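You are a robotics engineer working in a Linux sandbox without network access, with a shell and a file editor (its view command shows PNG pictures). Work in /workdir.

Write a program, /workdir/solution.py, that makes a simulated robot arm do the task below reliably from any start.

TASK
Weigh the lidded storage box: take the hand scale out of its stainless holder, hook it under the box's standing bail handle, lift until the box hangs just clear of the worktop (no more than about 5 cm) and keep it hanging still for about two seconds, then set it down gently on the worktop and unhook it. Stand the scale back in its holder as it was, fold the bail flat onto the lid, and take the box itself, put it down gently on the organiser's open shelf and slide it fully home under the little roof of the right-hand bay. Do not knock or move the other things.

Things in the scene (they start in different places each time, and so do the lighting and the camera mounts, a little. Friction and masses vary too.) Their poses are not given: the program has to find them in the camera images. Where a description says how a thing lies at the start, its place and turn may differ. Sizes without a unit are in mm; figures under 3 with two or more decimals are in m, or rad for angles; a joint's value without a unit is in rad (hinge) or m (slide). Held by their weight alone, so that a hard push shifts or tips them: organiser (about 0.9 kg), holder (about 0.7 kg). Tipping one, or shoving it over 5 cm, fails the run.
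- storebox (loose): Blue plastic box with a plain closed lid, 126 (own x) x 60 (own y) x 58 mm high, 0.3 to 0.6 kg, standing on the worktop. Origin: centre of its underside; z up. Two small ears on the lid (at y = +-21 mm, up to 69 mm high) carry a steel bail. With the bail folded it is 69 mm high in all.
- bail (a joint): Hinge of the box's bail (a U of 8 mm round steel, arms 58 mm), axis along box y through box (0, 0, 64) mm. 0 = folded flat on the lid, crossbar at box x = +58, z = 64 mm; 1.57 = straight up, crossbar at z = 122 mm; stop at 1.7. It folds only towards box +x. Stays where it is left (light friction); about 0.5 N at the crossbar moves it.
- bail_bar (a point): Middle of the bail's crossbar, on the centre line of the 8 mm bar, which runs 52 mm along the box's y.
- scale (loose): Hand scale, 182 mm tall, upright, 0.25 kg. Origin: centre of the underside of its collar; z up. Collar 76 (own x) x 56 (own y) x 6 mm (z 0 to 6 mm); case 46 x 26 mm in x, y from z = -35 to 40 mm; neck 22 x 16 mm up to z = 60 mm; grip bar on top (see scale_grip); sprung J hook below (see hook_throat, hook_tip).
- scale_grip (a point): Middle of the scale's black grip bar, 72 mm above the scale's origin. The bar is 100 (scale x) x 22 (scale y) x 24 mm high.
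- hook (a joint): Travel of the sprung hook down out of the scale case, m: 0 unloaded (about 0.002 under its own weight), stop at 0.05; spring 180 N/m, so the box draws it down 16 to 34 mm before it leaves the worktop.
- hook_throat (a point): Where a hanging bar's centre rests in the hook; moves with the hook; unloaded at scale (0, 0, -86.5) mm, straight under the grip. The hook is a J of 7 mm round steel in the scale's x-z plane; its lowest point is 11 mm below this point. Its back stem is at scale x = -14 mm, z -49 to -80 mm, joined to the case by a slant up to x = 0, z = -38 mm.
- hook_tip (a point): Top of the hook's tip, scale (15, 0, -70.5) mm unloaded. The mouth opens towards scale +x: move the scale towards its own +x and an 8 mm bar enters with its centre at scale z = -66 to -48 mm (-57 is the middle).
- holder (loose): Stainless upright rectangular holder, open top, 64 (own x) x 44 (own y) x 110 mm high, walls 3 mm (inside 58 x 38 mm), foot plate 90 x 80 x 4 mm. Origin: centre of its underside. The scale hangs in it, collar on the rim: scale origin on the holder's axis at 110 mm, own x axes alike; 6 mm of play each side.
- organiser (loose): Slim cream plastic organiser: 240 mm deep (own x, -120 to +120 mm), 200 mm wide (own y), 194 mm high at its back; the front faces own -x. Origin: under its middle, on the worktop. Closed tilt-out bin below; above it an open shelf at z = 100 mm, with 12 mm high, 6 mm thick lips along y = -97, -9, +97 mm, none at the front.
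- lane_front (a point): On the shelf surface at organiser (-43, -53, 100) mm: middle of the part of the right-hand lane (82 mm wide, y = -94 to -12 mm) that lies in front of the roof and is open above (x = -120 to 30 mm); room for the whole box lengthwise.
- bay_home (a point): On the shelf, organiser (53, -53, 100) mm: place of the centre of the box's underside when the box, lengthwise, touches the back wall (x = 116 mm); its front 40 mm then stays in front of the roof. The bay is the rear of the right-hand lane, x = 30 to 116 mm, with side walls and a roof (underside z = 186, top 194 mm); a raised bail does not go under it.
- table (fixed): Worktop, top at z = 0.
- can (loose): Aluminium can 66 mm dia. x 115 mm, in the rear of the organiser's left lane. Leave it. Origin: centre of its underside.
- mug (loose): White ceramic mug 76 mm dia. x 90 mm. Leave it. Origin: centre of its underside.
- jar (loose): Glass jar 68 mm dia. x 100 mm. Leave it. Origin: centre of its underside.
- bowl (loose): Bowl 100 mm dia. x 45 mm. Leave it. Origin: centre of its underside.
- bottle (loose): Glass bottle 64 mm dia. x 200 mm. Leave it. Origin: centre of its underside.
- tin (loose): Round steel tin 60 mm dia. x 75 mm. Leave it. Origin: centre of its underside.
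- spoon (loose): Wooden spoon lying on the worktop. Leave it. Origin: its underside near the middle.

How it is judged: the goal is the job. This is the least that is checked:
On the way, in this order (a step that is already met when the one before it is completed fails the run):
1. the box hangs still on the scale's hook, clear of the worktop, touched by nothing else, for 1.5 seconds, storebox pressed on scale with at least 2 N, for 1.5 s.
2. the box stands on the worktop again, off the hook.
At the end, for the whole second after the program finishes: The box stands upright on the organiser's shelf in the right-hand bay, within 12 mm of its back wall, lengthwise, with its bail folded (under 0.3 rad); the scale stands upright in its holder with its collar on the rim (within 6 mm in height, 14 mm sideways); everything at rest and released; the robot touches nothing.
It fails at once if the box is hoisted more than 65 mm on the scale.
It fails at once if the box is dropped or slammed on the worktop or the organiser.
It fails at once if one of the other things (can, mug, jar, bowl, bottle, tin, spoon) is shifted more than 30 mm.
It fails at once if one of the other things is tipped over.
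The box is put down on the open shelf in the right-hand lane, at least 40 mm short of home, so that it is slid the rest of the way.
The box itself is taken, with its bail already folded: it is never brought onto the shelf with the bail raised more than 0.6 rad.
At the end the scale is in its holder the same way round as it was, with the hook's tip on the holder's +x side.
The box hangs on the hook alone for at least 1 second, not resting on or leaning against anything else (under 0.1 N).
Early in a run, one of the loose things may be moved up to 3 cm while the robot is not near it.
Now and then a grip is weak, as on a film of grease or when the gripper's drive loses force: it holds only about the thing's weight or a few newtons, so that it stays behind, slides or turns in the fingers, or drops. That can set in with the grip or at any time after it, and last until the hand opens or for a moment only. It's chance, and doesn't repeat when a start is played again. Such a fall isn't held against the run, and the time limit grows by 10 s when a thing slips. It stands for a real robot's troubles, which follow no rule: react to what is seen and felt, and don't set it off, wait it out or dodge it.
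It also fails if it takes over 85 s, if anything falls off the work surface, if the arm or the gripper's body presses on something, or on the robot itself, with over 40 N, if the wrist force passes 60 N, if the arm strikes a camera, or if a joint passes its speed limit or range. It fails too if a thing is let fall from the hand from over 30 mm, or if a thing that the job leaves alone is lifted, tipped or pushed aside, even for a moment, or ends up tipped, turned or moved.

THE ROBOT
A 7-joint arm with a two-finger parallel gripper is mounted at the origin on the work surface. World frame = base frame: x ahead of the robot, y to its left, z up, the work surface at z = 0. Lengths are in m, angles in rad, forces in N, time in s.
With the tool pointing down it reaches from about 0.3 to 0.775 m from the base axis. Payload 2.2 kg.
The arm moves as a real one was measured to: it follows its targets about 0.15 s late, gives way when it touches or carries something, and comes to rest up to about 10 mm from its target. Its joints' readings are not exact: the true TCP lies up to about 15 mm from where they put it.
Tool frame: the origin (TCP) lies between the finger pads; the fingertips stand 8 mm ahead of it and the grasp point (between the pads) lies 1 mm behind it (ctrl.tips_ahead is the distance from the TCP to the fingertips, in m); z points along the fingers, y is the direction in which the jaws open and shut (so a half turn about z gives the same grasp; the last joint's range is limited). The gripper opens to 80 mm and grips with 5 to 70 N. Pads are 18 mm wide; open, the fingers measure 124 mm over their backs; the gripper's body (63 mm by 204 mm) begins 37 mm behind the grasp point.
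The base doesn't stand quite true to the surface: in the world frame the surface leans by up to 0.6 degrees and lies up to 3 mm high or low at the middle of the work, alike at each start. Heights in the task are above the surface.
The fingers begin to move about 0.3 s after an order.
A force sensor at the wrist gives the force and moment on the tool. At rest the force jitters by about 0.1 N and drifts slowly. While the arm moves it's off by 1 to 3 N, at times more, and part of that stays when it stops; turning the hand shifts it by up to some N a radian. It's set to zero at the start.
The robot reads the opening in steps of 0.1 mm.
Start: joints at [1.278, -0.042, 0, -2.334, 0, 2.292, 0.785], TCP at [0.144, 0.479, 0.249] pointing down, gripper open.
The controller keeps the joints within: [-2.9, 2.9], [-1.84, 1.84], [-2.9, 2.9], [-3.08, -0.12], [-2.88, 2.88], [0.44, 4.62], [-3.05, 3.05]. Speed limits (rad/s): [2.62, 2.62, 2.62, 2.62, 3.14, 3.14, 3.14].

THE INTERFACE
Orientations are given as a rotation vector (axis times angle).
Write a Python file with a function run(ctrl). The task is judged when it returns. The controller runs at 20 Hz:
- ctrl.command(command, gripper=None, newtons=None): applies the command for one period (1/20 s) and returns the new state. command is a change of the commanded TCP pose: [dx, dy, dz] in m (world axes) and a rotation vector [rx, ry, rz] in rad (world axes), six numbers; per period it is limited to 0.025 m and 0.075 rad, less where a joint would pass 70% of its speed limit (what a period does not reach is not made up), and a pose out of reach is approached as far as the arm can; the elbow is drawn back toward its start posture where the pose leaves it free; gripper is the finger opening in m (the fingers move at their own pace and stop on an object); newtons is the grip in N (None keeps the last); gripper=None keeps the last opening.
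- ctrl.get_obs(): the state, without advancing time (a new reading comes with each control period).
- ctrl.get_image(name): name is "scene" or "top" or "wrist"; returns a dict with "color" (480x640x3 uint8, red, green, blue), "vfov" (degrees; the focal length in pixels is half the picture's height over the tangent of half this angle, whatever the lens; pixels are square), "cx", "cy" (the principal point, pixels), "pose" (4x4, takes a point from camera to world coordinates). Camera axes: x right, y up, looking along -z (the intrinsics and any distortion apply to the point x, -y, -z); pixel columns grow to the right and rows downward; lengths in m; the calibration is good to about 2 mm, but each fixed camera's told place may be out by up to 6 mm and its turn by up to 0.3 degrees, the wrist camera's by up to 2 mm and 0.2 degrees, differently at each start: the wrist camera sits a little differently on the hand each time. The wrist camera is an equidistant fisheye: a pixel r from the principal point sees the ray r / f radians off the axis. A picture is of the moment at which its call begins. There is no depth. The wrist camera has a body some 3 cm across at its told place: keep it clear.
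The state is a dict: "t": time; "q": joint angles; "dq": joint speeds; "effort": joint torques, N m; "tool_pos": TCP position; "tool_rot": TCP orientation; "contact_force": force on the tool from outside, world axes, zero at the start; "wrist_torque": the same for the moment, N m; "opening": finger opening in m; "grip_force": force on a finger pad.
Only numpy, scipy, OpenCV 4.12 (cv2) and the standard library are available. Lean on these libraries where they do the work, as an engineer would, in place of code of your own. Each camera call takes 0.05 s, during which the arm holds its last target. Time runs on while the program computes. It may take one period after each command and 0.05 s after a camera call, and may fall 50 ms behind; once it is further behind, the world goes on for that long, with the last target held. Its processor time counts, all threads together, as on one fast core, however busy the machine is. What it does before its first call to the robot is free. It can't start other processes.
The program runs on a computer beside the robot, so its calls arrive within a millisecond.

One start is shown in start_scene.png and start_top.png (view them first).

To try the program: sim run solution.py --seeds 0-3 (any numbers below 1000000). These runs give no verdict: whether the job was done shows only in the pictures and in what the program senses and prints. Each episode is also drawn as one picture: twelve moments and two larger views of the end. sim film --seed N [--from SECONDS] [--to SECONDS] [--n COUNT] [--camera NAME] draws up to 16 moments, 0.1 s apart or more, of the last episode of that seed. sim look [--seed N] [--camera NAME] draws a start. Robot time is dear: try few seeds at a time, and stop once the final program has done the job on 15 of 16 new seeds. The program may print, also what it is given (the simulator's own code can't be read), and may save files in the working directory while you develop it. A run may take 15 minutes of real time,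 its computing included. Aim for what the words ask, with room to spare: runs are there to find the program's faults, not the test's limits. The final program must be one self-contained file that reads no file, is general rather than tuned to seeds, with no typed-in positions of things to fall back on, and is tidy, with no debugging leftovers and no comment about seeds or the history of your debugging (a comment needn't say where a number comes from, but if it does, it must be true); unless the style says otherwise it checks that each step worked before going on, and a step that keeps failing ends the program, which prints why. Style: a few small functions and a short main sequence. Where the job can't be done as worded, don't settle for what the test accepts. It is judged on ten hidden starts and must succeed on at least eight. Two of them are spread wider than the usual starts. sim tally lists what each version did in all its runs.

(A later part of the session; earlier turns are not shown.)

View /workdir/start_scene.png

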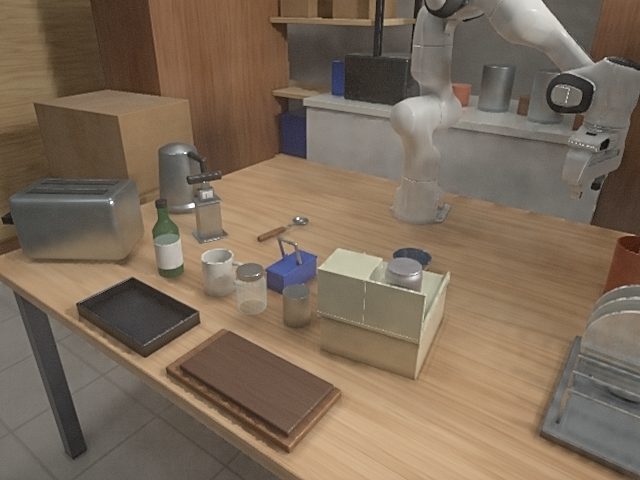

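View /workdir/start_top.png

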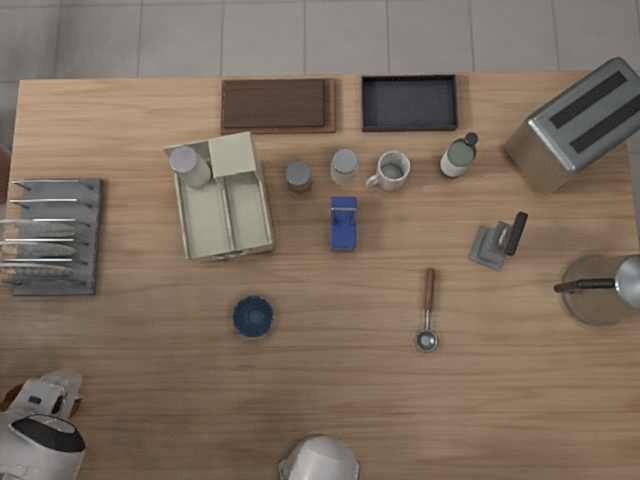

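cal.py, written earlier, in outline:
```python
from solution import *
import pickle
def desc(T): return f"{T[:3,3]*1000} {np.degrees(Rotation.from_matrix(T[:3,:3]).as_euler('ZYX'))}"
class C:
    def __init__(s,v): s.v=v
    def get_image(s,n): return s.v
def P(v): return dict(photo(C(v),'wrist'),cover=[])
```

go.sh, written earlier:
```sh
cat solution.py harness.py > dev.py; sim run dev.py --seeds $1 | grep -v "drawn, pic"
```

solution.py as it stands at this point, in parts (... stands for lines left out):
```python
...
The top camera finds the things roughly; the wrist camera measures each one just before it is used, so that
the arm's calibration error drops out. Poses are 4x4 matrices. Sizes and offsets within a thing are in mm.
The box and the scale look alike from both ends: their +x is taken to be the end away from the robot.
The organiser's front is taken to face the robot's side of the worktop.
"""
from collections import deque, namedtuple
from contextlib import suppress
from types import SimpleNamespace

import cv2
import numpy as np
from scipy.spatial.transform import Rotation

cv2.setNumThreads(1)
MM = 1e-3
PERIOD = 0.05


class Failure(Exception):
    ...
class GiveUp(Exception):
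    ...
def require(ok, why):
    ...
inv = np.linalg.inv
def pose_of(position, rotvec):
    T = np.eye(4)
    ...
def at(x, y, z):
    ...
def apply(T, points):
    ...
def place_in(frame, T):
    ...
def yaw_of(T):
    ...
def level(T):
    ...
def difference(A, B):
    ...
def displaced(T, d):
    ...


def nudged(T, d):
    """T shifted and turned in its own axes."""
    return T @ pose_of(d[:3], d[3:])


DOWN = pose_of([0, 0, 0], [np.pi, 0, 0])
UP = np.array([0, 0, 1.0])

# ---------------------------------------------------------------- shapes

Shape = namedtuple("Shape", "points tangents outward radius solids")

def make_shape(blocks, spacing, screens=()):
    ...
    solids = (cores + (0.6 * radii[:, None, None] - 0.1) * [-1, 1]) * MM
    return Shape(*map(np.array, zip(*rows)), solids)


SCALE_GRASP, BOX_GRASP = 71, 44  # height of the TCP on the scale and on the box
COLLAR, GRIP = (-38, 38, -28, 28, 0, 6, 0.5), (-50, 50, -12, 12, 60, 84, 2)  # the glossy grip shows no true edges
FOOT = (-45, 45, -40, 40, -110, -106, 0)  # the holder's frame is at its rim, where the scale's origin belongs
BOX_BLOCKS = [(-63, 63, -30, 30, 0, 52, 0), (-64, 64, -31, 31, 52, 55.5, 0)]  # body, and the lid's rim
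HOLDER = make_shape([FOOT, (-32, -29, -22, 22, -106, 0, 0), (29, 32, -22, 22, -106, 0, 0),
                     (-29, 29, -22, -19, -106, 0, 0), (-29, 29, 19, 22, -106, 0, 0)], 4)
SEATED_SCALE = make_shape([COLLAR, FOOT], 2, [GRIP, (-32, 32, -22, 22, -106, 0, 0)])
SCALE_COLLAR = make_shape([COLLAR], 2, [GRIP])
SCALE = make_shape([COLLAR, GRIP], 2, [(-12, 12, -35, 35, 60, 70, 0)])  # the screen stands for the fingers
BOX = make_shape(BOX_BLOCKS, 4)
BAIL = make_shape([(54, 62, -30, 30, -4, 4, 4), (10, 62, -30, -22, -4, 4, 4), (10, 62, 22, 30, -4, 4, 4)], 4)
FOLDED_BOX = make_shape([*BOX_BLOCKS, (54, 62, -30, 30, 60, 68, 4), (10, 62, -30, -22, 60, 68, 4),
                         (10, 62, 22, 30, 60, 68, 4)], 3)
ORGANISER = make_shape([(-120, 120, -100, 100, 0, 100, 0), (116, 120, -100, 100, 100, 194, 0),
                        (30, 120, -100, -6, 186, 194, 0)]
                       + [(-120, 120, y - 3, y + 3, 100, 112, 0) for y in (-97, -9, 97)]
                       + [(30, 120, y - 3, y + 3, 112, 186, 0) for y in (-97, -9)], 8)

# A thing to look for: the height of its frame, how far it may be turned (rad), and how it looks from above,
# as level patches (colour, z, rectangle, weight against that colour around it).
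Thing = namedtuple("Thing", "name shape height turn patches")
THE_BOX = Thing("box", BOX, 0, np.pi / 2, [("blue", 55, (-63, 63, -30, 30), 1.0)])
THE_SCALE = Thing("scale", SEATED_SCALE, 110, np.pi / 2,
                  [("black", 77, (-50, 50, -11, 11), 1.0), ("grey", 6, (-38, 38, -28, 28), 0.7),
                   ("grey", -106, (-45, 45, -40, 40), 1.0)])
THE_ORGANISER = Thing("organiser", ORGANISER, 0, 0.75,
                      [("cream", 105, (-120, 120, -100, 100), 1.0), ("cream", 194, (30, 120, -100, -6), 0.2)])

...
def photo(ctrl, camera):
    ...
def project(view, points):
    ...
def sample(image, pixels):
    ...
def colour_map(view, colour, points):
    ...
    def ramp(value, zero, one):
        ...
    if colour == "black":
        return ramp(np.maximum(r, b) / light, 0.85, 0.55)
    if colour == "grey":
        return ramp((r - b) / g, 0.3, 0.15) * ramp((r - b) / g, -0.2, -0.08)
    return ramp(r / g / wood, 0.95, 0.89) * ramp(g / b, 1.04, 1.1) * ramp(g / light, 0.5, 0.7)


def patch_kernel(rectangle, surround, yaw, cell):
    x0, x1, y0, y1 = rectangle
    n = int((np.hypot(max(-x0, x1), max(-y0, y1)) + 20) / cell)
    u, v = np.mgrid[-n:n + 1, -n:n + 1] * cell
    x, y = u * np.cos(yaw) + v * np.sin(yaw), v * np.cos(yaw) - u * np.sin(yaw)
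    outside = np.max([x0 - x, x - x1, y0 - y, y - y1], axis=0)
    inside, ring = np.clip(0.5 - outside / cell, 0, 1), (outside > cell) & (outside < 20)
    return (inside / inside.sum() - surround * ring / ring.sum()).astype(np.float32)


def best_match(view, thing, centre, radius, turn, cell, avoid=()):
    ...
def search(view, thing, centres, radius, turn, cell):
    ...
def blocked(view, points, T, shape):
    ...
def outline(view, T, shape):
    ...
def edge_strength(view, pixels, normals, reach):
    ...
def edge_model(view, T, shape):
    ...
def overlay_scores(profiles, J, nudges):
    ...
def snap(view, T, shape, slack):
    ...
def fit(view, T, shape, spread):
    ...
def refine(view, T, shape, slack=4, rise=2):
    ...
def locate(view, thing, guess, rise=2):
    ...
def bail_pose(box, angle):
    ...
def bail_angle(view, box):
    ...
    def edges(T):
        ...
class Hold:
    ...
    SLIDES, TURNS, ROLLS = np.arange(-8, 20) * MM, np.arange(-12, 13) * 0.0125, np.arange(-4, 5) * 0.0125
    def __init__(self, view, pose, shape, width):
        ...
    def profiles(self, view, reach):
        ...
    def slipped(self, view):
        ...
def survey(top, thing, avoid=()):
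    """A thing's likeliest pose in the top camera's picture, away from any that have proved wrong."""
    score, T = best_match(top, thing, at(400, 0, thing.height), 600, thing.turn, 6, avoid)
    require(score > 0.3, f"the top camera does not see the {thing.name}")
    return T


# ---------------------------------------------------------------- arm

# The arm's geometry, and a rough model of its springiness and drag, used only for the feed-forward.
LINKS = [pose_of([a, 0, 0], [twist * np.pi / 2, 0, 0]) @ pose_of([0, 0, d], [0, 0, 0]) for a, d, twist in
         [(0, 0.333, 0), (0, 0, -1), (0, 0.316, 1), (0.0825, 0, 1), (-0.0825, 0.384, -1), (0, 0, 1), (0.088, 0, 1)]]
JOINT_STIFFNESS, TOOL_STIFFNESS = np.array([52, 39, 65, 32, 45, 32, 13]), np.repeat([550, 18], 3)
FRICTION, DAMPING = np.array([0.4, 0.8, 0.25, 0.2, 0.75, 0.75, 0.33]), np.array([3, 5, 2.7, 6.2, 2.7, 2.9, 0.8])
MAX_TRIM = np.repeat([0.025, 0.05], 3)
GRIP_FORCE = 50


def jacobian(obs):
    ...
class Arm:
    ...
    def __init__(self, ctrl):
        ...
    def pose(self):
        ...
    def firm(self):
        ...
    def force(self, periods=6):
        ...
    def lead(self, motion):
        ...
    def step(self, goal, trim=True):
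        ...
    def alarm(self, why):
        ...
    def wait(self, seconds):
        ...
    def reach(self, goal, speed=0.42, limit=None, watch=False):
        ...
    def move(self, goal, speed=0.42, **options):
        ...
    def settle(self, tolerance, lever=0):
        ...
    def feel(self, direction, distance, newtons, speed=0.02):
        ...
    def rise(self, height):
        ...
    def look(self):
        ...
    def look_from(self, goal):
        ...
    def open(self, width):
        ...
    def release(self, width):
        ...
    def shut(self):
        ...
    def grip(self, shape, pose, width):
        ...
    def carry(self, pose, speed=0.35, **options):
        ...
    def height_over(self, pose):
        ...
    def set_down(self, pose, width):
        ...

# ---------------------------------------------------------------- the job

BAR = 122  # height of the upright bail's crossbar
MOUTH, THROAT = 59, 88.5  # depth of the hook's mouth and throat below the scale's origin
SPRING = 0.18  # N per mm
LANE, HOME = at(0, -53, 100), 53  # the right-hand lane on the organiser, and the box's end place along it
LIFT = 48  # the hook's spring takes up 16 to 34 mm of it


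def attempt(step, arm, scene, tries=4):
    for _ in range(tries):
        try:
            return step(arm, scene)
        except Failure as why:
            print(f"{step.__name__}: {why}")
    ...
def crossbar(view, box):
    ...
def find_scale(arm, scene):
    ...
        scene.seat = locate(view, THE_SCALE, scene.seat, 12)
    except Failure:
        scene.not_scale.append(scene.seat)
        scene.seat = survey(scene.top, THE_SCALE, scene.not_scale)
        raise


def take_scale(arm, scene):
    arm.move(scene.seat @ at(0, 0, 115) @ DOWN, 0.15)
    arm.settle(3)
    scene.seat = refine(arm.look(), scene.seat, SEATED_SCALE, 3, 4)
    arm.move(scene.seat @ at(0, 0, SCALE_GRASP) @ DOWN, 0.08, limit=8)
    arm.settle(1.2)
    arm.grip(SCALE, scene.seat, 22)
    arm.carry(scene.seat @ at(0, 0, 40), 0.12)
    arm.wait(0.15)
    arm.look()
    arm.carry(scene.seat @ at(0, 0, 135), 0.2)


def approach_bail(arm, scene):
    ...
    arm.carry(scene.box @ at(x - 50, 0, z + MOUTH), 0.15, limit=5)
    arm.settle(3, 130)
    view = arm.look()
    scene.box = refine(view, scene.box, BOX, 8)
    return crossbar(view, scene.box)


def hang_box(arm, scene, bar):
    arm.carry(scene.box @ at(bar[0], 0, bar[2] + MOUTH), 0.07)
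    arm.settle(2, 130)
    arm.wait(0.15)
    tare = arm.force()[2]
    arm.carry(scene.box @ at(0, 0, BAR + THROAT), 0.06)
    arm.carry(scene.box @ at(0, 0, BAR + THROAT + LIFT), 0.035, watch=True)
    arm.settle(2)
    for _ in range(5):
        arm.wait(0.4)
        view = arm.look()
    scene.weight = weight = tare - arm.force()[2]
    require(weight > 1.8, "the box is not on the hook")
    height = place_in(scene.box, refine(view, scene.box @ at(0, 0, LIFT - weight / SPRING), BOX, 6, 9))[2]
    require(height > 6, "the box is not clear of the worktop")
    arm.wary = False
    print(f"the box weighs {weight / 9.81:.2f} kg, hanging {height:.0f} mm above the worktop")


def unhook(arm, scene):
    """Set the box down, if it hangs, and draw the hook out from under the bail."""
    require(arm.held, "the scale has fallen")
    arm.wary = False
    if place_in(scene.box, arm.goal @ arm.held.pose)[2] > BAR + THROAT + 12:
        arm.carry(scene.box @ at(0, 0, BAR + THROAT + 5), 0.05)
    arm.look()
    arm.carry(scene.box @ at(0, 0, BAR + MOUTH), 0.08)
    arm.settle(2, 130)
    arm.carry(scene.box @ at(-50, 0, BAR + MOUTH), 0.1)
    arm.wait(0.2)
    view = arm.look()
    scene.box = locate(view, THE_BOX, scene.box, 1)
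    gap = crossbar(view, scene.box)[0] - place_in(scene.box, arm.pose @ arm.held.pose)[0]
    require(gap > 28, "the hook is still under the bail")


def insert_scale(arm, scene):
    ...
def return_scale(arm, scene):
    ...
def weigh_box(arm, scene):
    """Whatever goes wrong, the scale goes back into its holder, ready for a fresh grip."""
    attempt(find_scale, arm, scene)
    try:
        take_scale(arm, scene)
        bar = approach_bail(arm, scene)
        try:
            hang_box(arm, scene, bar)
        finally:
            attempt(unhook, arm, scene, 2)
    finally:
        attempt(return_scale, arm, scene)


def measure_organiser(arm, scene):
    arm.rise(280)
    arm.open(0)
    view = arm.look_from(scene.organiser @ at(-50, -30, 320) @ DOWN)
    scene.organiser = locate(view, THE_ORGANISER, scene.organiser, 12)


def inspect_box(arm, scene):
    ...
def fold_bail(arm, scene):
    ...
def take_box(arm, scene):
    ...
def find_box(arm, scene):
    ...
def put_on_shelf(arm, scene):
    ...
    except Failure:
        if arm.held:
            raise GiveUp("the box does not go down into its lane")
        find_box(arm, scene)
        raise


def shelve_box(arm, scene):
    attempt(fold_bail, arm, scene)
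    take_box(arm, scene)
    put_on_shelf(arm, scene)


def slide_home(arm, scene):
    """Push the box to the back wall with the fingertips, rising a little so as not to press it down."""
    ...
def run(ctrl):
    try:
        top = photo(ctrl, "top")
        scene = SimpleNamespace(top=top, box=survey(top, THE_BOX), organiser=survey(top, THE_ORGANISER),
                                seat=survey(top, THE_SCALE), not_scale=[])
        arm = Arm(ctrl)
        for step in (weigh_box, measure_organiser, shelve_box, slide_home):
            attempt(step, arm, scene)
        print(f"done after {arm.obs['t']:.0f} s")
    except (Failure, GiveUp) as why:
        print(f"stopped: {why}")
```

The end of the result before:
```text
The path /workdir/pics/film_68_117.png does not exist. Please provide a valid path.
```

```bash
cd /workdir && ls pics/*117*; cat > u6.py <<'E'
from cal import *
import glob
for f in [f'd/s{i}.pkl' for i in range(24)]+sorted(glob.glob('d/u_*.pkl')):
    v=photo(C(pickle.load(open(f,'rb'))['top']),'top')
    B,S,O=[survey(v,t) for t in(THE_BOX,THE_SCALE,THE_ORGANISER)]
    print(f[2:-4],'box',(B[:2,3]*1e3).astype(int),int(np.degrees(yaw_of(B))),'scale in box',place_in(B,S)[:2],int(np.degrees(yaw_of(inv(B)@S))),'dist %.0f'%np.hypot(*place_in(B,S)[:2]),'org in box',place_in(B,O)[:2],int(np.degrees(yaw_of(inv(B)@O))))
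E
python3 u6.py
```

View /workdir/pics/look_19.png

```text
pics/film_72_117.png
s0 box [570 -82] -27 scale in box [ -13.7 -257.9] 55 dist 258 org in box [-187.6  396.2] 20
s1 box [ 450 -130] -13 scale in box [  64.7 -237.4] 41 dist 246 org in box [-80.1 425.2] 13
s2 box [426 -46] 0 scale in box [ 132. -258.] -13 dist 290 org in box [  6. 456.] 14
s3 box [576  50] -13 scale in box [  49.3 -500.8] 27 dist 503 org in box [-170.9  242.1] 6
s4 box [432  50] 13 scale in box [ -99.2 -377.2] 6 dist 390 org in box [171.1 192.7] -21
s5 box [ 510 -106] -27 scale in box [ 180.2 -291.7] 55 dist 343 org in box [-164.9  469.1] 20
s6 box [ 540 -172] 20 scale in box [  -1.3 -172.7] -55 dist 173 org in box [218.2 321.5] -20
s7 box [528 -16] 0 scale in box [  -6. -198.] 0 dist 198 org in box [-18. 432.] 0
s8 box [ 462 -172] -27 scale in box [ 178.6 -211.2] 20 dist 277 org in box [-217.1  529.8] 34
s9 box [468 104] -13 scale in box [  79.  -320.4] 0 dist 330 org in box [-41.4 243.2] 6
s10 box [ 516 -112] -20 scale in box [  74.1 -279.9] 0 dist 290 org in box [-163.2  464.3] 27
s11 box [432  44] 13 scale in box [-100.1 -531.5] -6 dist 541 org in box [ 96.8 217.1] -21
s12 box [480 110] 27 scale in box [-200.2 -355.7] -20 dist 408 org in box [162.1 192.7] -34
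s13 box [ 516 -136] 0 scale in box [ -48. -312.] -34 dist 316 org in box [ 30. 486.] 14
s14 box [510 -22] 20 scale in box [-171.4 -384.2] -41 dist 421 org in box [172.1 403.2] -27
s15 box [558  32] -20 scale in box [  83.2 -270.1] 20 dist 283 org in box [-201.4  327.9] 35
s16 box [450  50] 27 scale in box [ -99.3 -408.7] -20 dist 421 org in box [143.7 209.2] -27
s17 box [ 462 -148] 0 scale in box [ 138. -108.] 20 dist 175 org in box [ 66. 540.] -7
s18 box [510 -76] 0 scale in box [ -48. -336.] -6 dist 339 org in box [  6. 462.] 0
s19 box [534  -4] 0 scale in box [   6. -444.] -20 dist 444 org in box [ 18. 294.] -7
s20 box [ 414 -130] -27 scale in box [ 104.5 -263.6] 41 dist 284 org in box [-36.7 367. ] 34
s21 box [ 564 -142] -20 scale in box [-124.8 -246.3] 20 dist 276 org in box [-254.4  416.9] 13
s22 box [444  38] 6 scale in box [ -32.  -413.2] -13 dist 414 org in box [125.  232.6] 0
s23 box [516 -94] 0 scale in box [ -72. -348.] 6 dist 355 org in box [-42. 474.] -7
u_5d09 box [ 570 -148] -27 scale in box [ -48.  -153.9] 41 dist 161 org in box [-210.9  350.1] 27
u_773d box [426 -22] -6 scale in box [ 110.4 -361.3] 41 dist 378 org in box [ 59.1 309.4] 0
```

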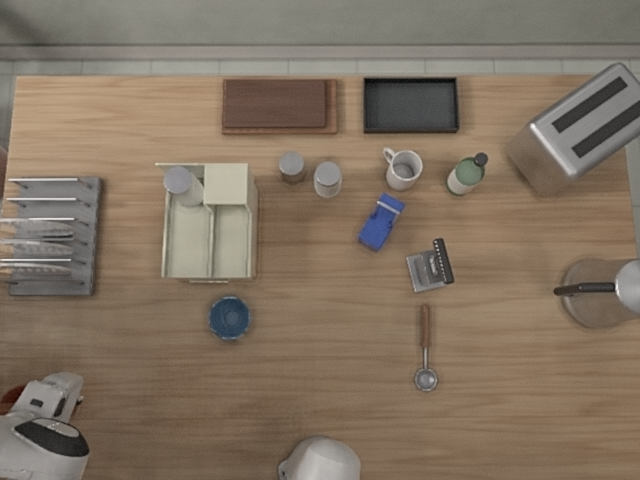

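View /workdir/pics/film_72_117.png

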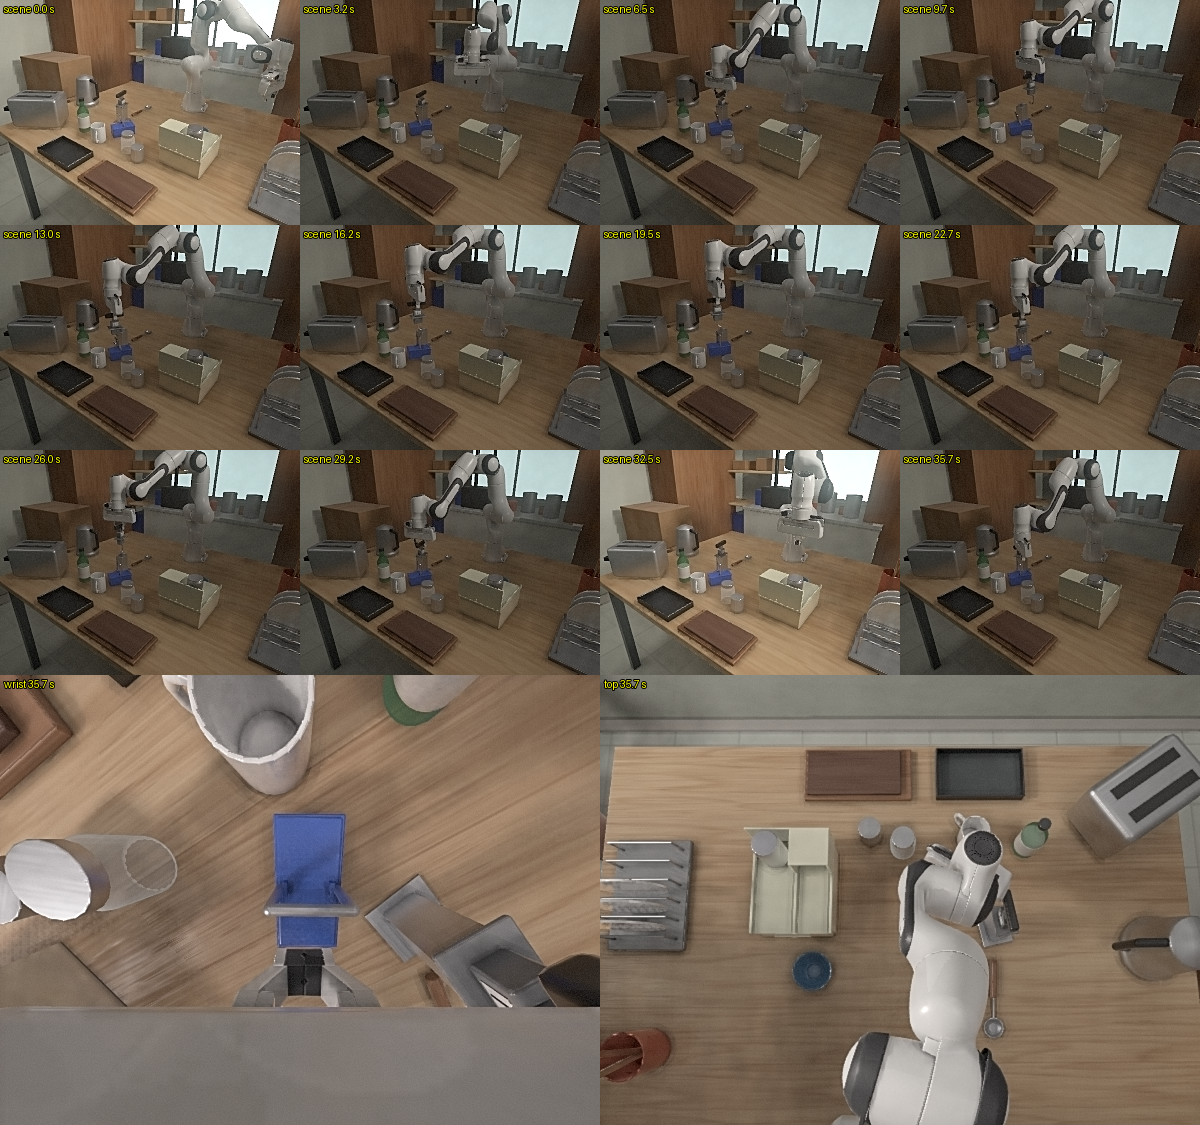

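```bash
cd /workdir && cat > u7.py <<'E'
from cal import *
import glob
L=pickle.load(open('d/r_773d.pkl','rb')); v=[v for v in L['im'] if 'wrist' and v['fisheye']][0]
print('cam in tool',place_in(pose_of(v['obs']['tool_pos'],v['obs']['tool_rot']),v['pose']),'top',L['im'][0]['pose'][:3,3])
out=[]
for f in [f'd/s{i}.pkl' for i in (1,4,6,7,9,12,17,18,21,23)]+sorted(glob.glob('d/u_*.pkl')):
    v=photo(C(pickle.load(open(f,'rb'))['top']),'top')
    x,y=np.mgrid[850:200:-4,350:-450:-4]; pts=lambda z:np.dstack([x,y,0*x+z])*MM
    c=sample(cv2.blur(v['color'],(3,3)),project(v,pts(10)))+1.
    ch=np.log(c[...,[0,2]]/c[...,1:2]); co=v['color'][::8,::8]+1.
    med=np.median(ch.reshape(-1,2),0)
    d=np.linalg.norm(ch-med,axis=2)
    tall=np.minimum(colour_map(v,'grey',pts(85)),colour_map(v,'grey',pts(45)))
    tall=cv2.morphologyEx((tall>.7).astype(np.uint8),cv2.MORPH_OPEN,np.ones((7,7)))
    m=np.dstack([tall*255,(d>.13)*255,(d>.09)*255]).astype(np.uint8)
    out.append(cv2.resize(np.hstack([c[...,::-1].astype(np.uint8),m]),None,fx=1.6,fy=1.6))
cv2.imwrite('m.png',np.vstack([np.hstack(out[i:i+3]) for i in range(0,12,3)]))
E
python3 u7.py
```

View /workdir/m.png

```text
cam in tool [ 66.3  -0.9 -83.5] top [ 0.3 -0.1  1.3]
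```

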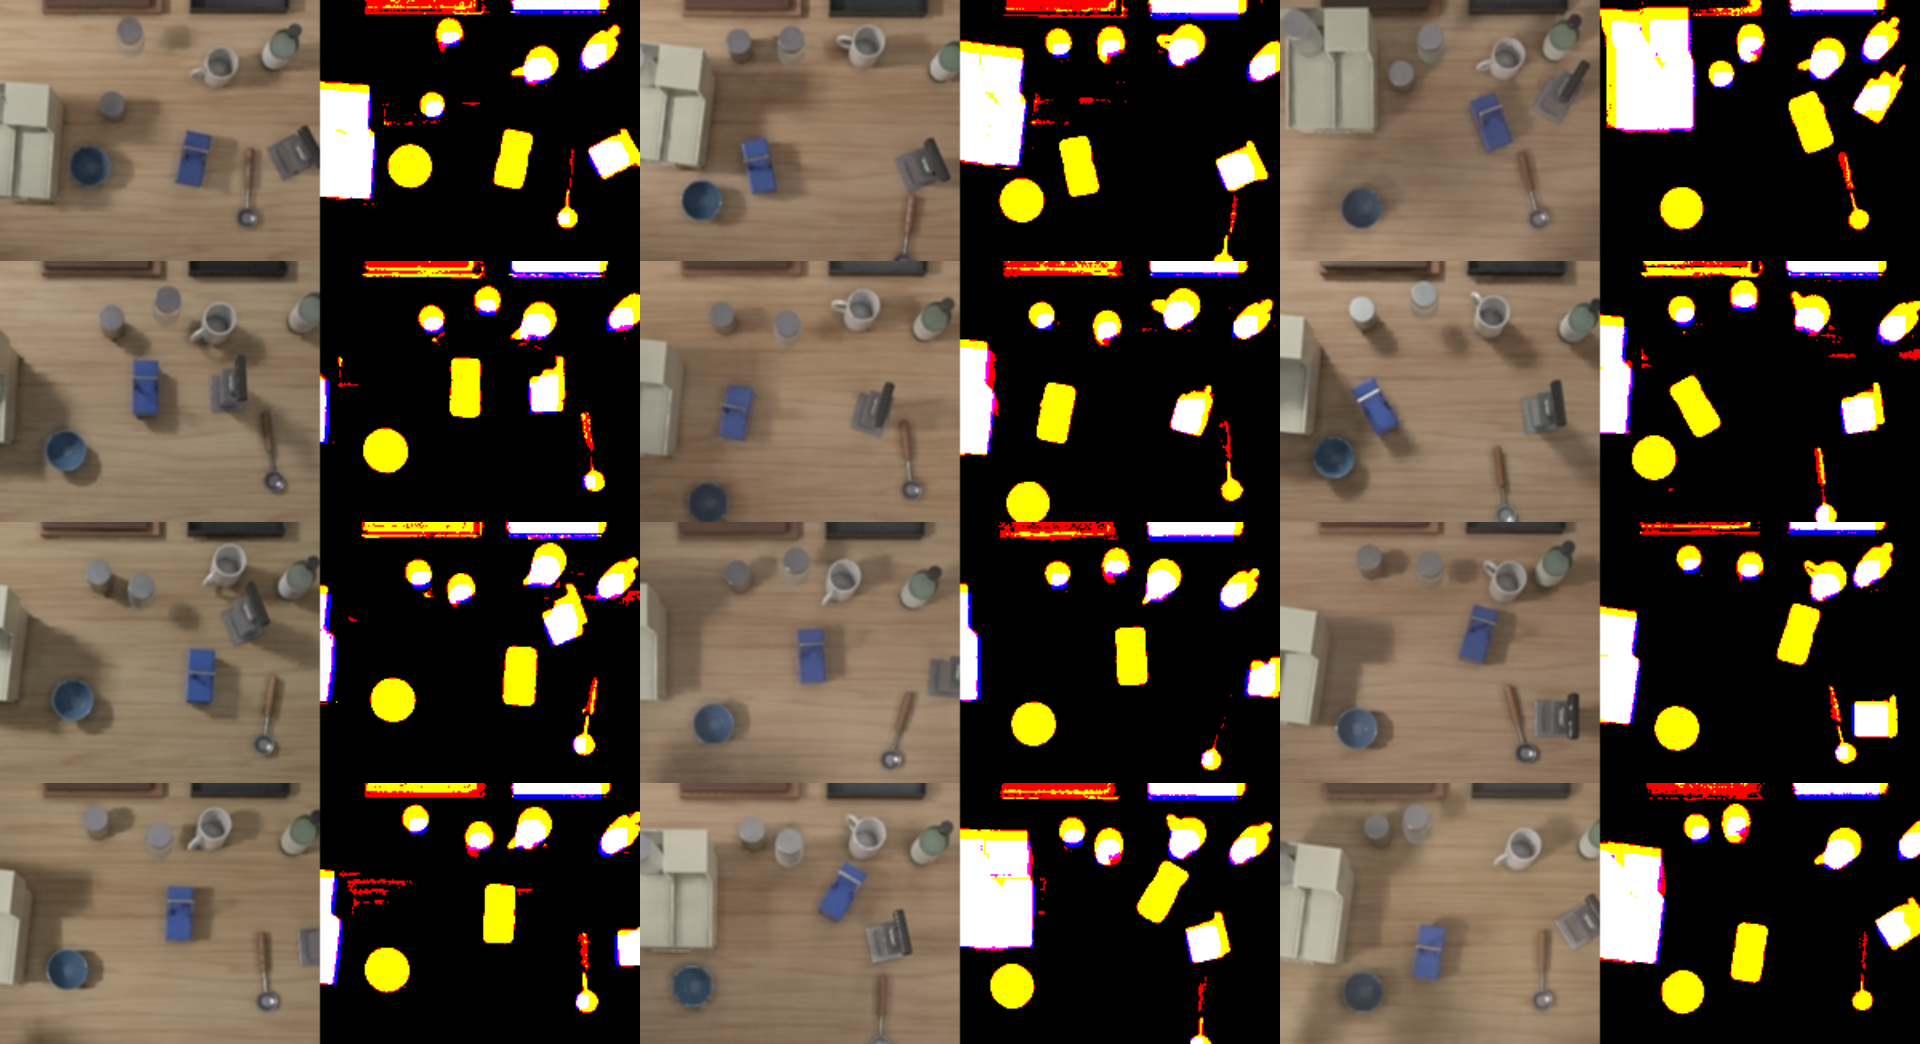

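```bash
cd /workdir && cp solution.py v72.py && python3 - <<'E'
s=open('solution.py').read()
def r(a,b):
    global s
    assert s.count(a)==1,a
    s=s.replace(a,b)
r('''def patch_kernel(rectangle, surround, yaw, cell):
    x0, x1, y0, y1 = rectangle
    n = int((np.hypot(max(-x0, x1), max(-y0, y1)) + 20) / cell)
    u, v = np.mgrid[-n:n + 1, -n:n + 1] * cell
    x, y = u * np.cos(yaw) + v * np.sin(yaw), v * np.cos(yaw) - u * np.sin(yaw)
    outside = np.max([x0 - x, x - x1, y0 - y, y - y1], axis=0)
''','''def patch_kernel(rectangle, surround, yaw, cell):
    x0, x1, y0, y1 = rectangle
    n = int((np.hypot(max(-x0, x1), max(-y0, y1)) + 20) / cell)
    u, v = np.mgrid[-n:n + 1, -n:n + 1] * cell
    outside = beyond(rectangle, u * np.cos(yaw) + v * np.sin(yaw), v * np.cos(yaw) - u * np.sin(yaw))
''')
r('''DOWN = pose_of(''','''def beyond(rectangle, x, y):
    """How far points lie outside a rectangle (x0, x1, y0, y1); negative inside."""
    x0, x1, y0, y1 = rectangle
    return np.maximum(np.maximum(x0 - x, x - x1), np.maximum(y0 - y, y - y1))


def gaps(T, rectangle, points):
    """How far world points lie outside a rectangle in the frame T, in mm."""
    local = apply(inv(T), points) / MM
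    return beyond(rectangle, local[..., 0], local[..., 1])


DOWN = pose_of(''')
r('''BOX_BLOCKS = [(-63, 63, -30, 30, 0, 52, 0), ''','''BOX_PLAN = (-63, 63, -30, 30)
BOX_BLOCKS = [(*BOX_PLAN, 0, 52, 0), ''')
r('''[("blue", 55, (-63, 63, -30, 30), 1.0)]''','''[("blue", 55, BOX_PLAN, 1.0)]''')
r('''does not see the {thing.name}")
    return T
''','''does not see the {thing.name}")
    return T


def obstacles(top, box):
    """World points of all but the box that is not bare wood, and of the bulky grey or white things, which are tall."""
    x, y = np.mgrid[200:850:6, -500:500:6]
    points = np.dstack([x, y, np.full_like(x, 45)]) * MM
    logs = np.log(sample(cv2.blur(top["color"], (3, 3)), project(top, points)) + 1.0)
    tint = logs[..., [0, 2]] - logs[..., [1]]
    tint -= np.median(tint, axis=(0, 1))
    taken = (np.linalg.norm(tint, axis=2) > 0.13) | (tint[..., 0] > 0.06)
    tall = cv2.morphologyEx(colour_map(top, "grey", points), cv2.MORPH_OPEN, np.ones((5, 5))) > 0.7
    return points[taken & (gaps(box, BOX_PLAN, points) > 22)], points[tall]
''')
r('''LIFT = 48  # the hook's spring takes up 16 to 34 mm of it
''','''LIFT = 48  # the hook's spring takes up 16 to 34 mm of it
GRASP_PLAN, FOLD_PLAN = (-32, 32, -102, 102), (-77, 90, -102, 102)  # what the gripper's body sweeps about the box
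''')
r('''def unhook(arm, scene):''','''def room_to_fold(scene, box):
    """Gap (mm) between the gripper's body, at work on a box at this pose, and the seated scale or the organiser."""
    edges = np.vstack([apply(scene.seat, SCALE.points), apply(scene.organiser, ORGANISER.points)])
    return gaps(box, FOLD_PLAN, edges).min()


def make_room(arm, scene):
    """If the hand would have no room at the box later on, take the hanging box a little to one side."""
    def hand_room(box):
        return [room_to_fold(scene, box), gaps(box, GRASP_PLAN, scene.tall).min(initial=100)]

    def cost(x, y):
        box_room = [gaps(scene.box @ at(x * k, y * k, 0), BOX_PLAN, scene.taken).min(initial=100) for k in (0.5, 1)]
        lack = np.maximum(22 - np.array(hand_room(scene.box @ at(x, y, 0)) + box_room), 0)
        return lack @ lack + 2 * np.hypot(x, y)

    if min(hand_room(scene.box)) < 12:
        x, y = min(product(range(-90, 91, 15), repeat=2), key=lambda shift: cost(*shift))
        scene.box = scene.box @ at(x, y, 0)
        arm.carry(scene.box @ at(0, 0, BAR + THROAT + LIFT), 0.05)
        arm.settle(2)


def unhook(arm, scene):''')
r('''            hang_box(arm, scene, bar)
''','''            hang_box(arm, scene, bar)
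            make_room(arm, scene)
''')
r('''from types''','''from itertools import product
from types''')
r('''        arm = Arm(ctrl)
''','''        scene.taken, scene.tall = obstacles(top, scene.box)
        arm = Arm(ctrl)
''')
r('''def shelve_box(arm, scene):
''','''def shelve_box(arm, scene):
    require(room_to_fold(scene, scene.box) > -3, "there is no room for the hand at the box")
''')
open('solution.py','w').write(s)
E
cat > u8.py <<'E'
from cal import *
import glob,time
class A:
    def carry(s,*a): pass
    def settle(s,*a): pass
out=[]
for f in [f'd/s{i}.pkl' for i in range(24)]+sorted(glob.glob('d/u_*.pkl')):
  v=photo(C(pickle.load(open(f,'rb'))['top']),'top')
  sc=SimpleNamespace(box=survey(v,THE_BOX),seat=survey(v,THE_SCALE),organiser=survey(v,THE_ORGANISER))
  sc.taken,sc.tall=obstacles(v,sc.box); B0=sc.box; res=[]
  for d in ((0,0),(0,-30),(0,30),(30,0)):
    B=sc.box=at(*d,0)@B0; room=lambda b:np.array([room_to_fold(sc,b),gaps(b,GRASP_PLAN,sc.tall).min(),gaps(b,BOX_PLAN,sc.taken).min()]).round().astype(int)
    t=time.time(); make_room(A(),sc); t=time.time()-t
    if d==(0,0): res.append(str(room(B)))
    if sc.box is not B:
        res.append(f'{d}: {room(B)} -> {place_in(B,sc.box)[:2].round().astype(int)} {room(sc.box)} {t:.2f}s')
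        im=v['color'][:,:,::-1].copy()
        for p in project(v,sc.taken).astype(int): cv2.circle(im,tuple(p),0,(0,255,255))
        for p in project(v,sc.tall).astype(int): cv2.circle(im,tuple(p),0,(0,0,255))
        for T,r,z,c in((B,BOX_PLAN,45,(255,255,255)),(sc.box,BOX_PLAN,45,(0,255,0)),(sc.box,FOLD_PLAN,45,(255,255,0))):
            x0,x1,y0,y1=r; cv2.polylines(im,[project(v,apply(T,np.array([[x0,y0,z],[x1,y0,z],[x1,y1,z],[x0,y1,z]])*MM)).astype(np.int32)],True,c)
        out.append(cv2.resize(im[120:380,180:500],None,fx=1.2,fy=1.2))
  print(f[2:-4],*res,sep=' | ')
out+=[out[0]*0]*(-len(out)%5)
cv2.imwrite('m.png',np.vstack([np.hstack(out[i:i+5]) for i in range(0,len(out),5)]))
E
python3 u8.py
```

View /workdir/m.png

```text
s0 | [109  41  22]
s1 | [90 62 96]
s2 | [120 112  95]
s3 | [45 83 23]
s4 | [13 38 46] | (0, 30): [-11  13  38] -> [  0 -45] [20 44 30] 0.07s | (30, 0): [ 9 34 17] -> [-15 -15] [24 49 23] 0.07s
s5 | [143  92  56]
s6 | [24 18 32] | (0, -30): [ -4 -10  22] -> [ 0 30] [26 20 22] 0.06s | (30, 0): [14  9 13] -> [-15  15] [29 22 28] 0.06s
s7 | [68 52 53]
s8 | [ 83  72 117]
s9 | [ 33  53 116] | (0, 30): [ 6 29 88] -> [  0 -15] [ 19  40 103] 0.08s
s10 | [150 100  51]
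s11 | [ 8 34 25] | (0, 0): [ 8 34 25] -> [  0 -15] [19 46 40] 0.09s | (0, 30): [-14  13  -4] -> [-15 -45] [22 48 41] 0.09s | (30, 0): [ 5 34 20] -> [-15 -15] [20 49 35] 0.10s
s12 | [12 49 63] | (0, 0): [12 49 63] -> [  0 -15] [21 59 50] 0.10s | (0, 30): [-8 27 37] -> [-30 -30] [22 57 62] 0.10s | (30, 0): [11 45 51] -> [-15 -15] [26 60 36] 0.10s
s13 | [166 102  71]
s14 | [157 114 115]
s15 | [114  96  46]
s16 | [17 45 84] | (0, 30): [-6 21 59] -> [-15 -30] [19 47 87] 0.05s
s17 | [ 3 54 41] | (0, 0): [ 3 54 41] -> [-15  15] [18 69 56] 0.06s | (0, -30): [ 0 54 22] -> [-30   0] [30 84 47] 0.06s | (30, 0): [-12  24  34] -> [ 0 45] [21 25 73] 0.05s
s18 | [202 114  65]
s19 | [ 78 102  23]
s20 | [114  37  57]
s21 | [105  63  34]
s22 | [30 38 53] | (0, 30): [ 0 10 24] -> [  0 -30] [30 39 54] 0.05s
s23 | [214 138  28]
u_5d09 | [ 6  9 32] | (0, 0): [ 6  9 32] -> [ 0 15] [21 15 32] 0.05s | (0, -30): [-20   1  18] -> [-60  60] [40 23 69] 0.08s
u_773d | [107 120  71]
```

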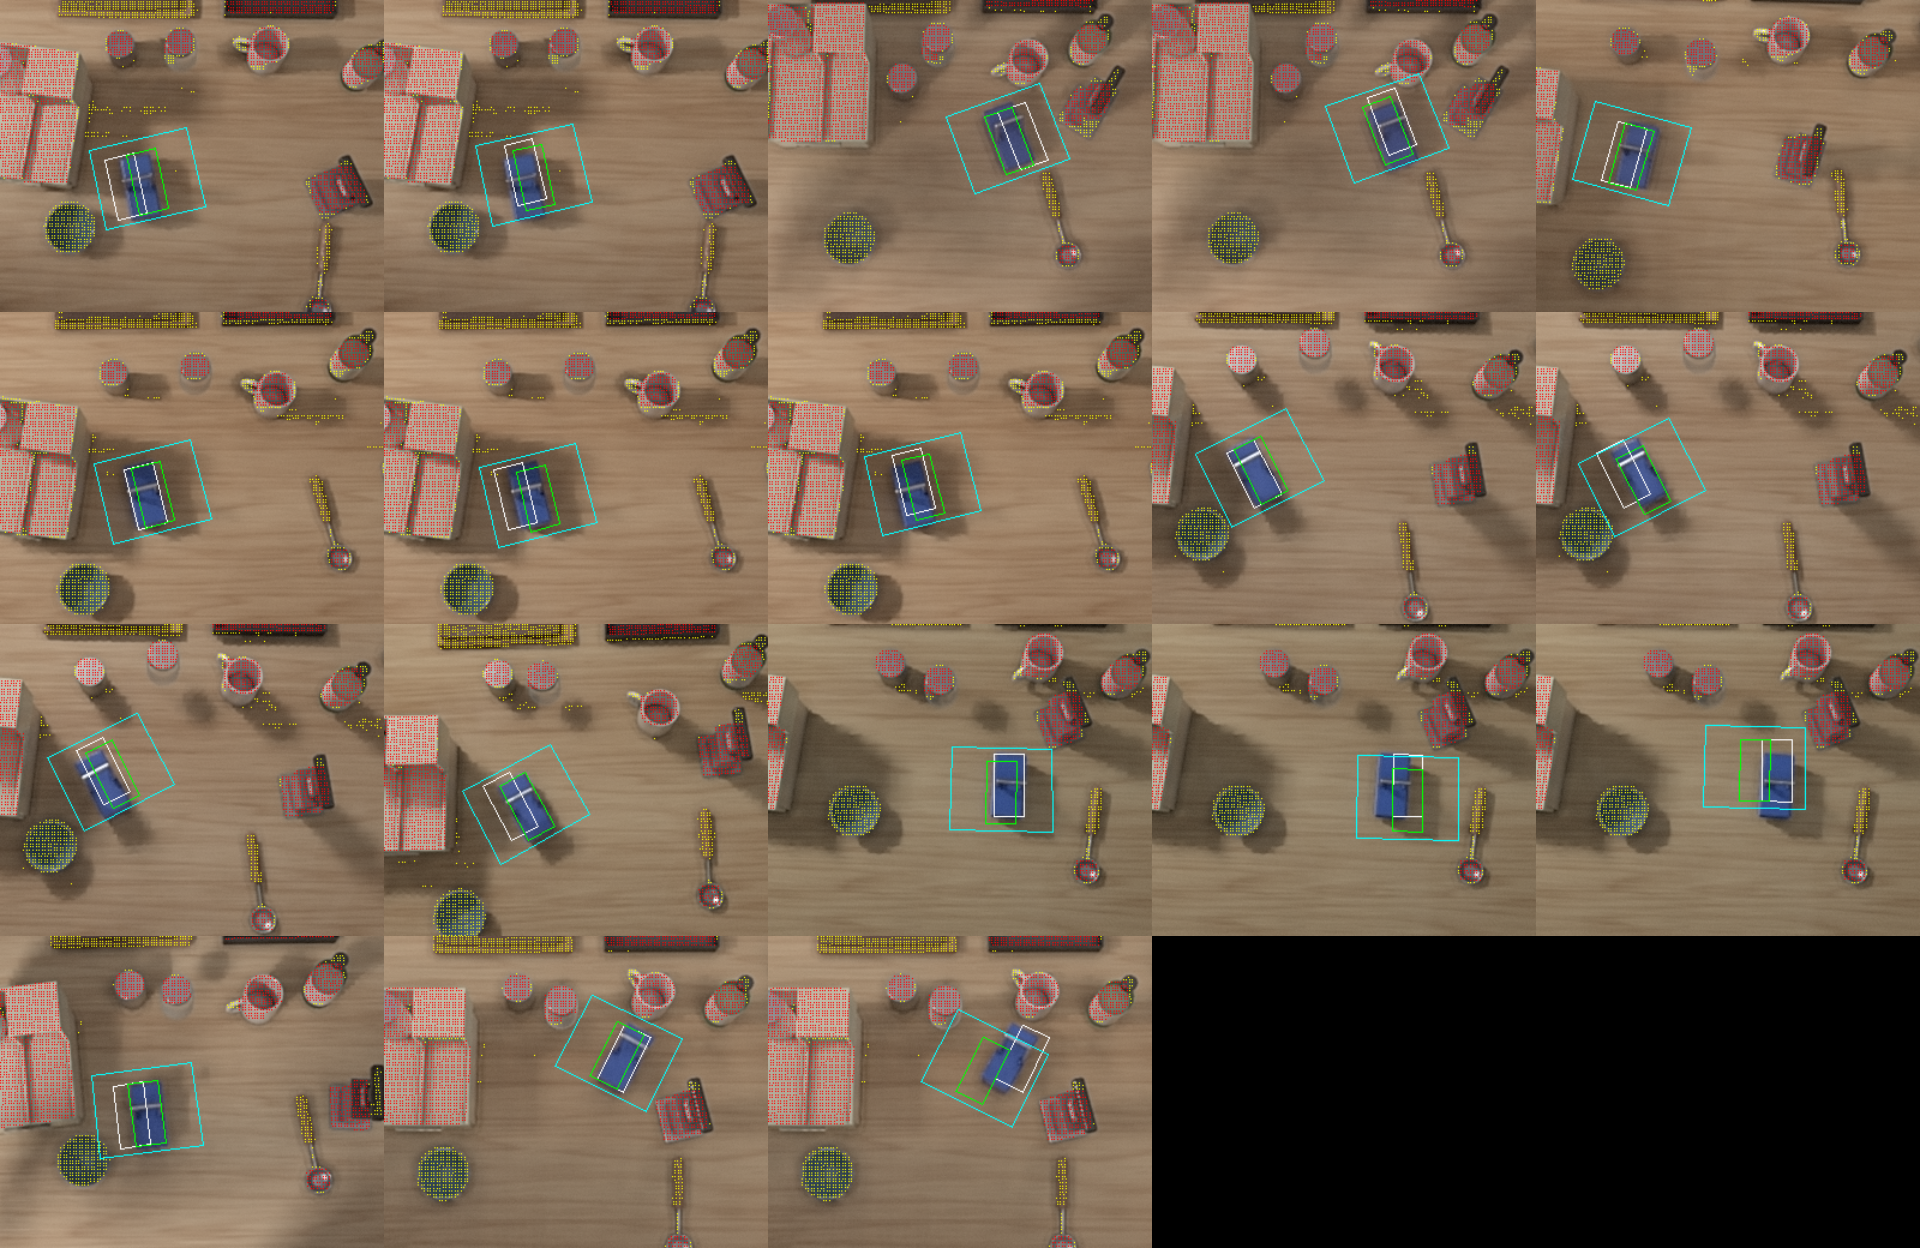

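```bash
cd /workdir && python3 - <<'E'
s=open('solution.py').read()
def r(a,b):
    global s
    assert s.count(a)==1,a
    s=s.replace(a,b)
r('''    taken = (np.linalg.norm(tint, axis=2) > 0.13) | (tint[..., 0] > 0.06)
    tall = cv2.morphologyEx(colour_map(top, "grey", points), cv2.MORPH_OPEN, np.ones((5, 5))) > 0.7
''','''    taken = binary_opening((np.linalg.norm(tint, axis=2) > 0.13) | (tint[..., 0] > 0.06), np.ones((2, 2)))
    tall = binary_opening(colour_map(top, "grey", points) > 0.7, np.ones((5, 5)))
''')
r('''from scipy.spatial''','''from scipy.ndimage import binary_opening
from scipy.spatial''')
r('''    require(room_to_fold(scene, scene.box) > -3, "there is no room for the hand at the box")
''','')
r('''THE_ORGANISER, scene.organiser, 12)
''','''THE_ORGANISER, scene.organiser, 12)
    require(room_to_fold(scene, scene.box) > -3, "there is no room for the hand at the box")
''')
r('''        take_scale(arm, scene)
''','''        take_scale(arm, scene)
        scene.organiser = survey(photo(arm.ctrl, "top"), THE_ORGANISER)  # it may have been moved since the start
''')
open('solution.py','w').write(s)
E
python3 -m pyflakes solution.py; awk 'length>120' solution.py; python3 u8.py | grep -c '\->'
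cat >> harness.py <<'E'
_mr=make_room
def make_room(arm,scene):
    B=scene.box; r=room_to_fold(scene,B); _mr(arm,scene); print('room %.0f'%r,place_in(B,scene.box).round(),'%.0f'%room_to_fold(scene,scene.box))
_uh=unhook
def unhook(arm,scene):
    B=scene.box; _uh(arm,scene); print('landed',place_in(B,scene.box).round(1),round(np.degrees(yaw_of(inv(B)@scene.box)),1))
_mo=measure_organiser
def measure_organiser(arm,scene):
    B=scene.organiser; _mo(arm,scene); print('org',place_in(B,scene.organiser).round(),'room %.0f'%room_to_fold(scene,scene.box))
E
sh go.sh 117; sh go.sh 11
```

```text
9
seed 117: ran (57.13 s, 1.18 s of it while the program computed)
  peaks (forces smoothed over 0.04 s; joint_speed as a share of its limit): {'wrist_N': 8.13, 'joint_speed': 0.51}
  printed:
    [19.6] the box weighs 0.54 kg, hanging 27 mm above the worktop
    [22.2] room -16 [-45.  60.   0.] 44
    [25.4] landed [ 5.1  2.8 -0.4] 0.5
    [34.9] org [ 18. -16.   8.] room 48
    [55.7] the box is home, 1 mm from the back wall
    [55.7] done after 56 s
    [55.7] weak [] maxF (8.7, 20.5, 'weigh_box/make_room/make_room/carry/move/reach')
    [55.7] log 5d09
1 run
seed 11: ran (59.5 s, 1.55 s of it while the program computed)
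  peaks (forces smoothed over 0.04 s; joint_speed as a share of its limit): {'wrist_N': 7.93, 'joint_speed': 0.45}
  printed:
    [21.8] the box weighs 0.54 kg, hanging 24 mm above the worktop
    [23.1] room -8 [-15. -30.   0.] 19
    [26.4] landed [-1.4  7.3  0.6] -0.6
    [37.6] org [18. -7.  9.] room 9
    [58.0] the box is home, 1 mm from the back wall
    [58.0] done after 58 s
    [58.0] weak [] maxF (8.6, 22.7, 'weigh_box/make_room/make_room/carry/move/reach')
    [58.0] log 1bad
1 run
```

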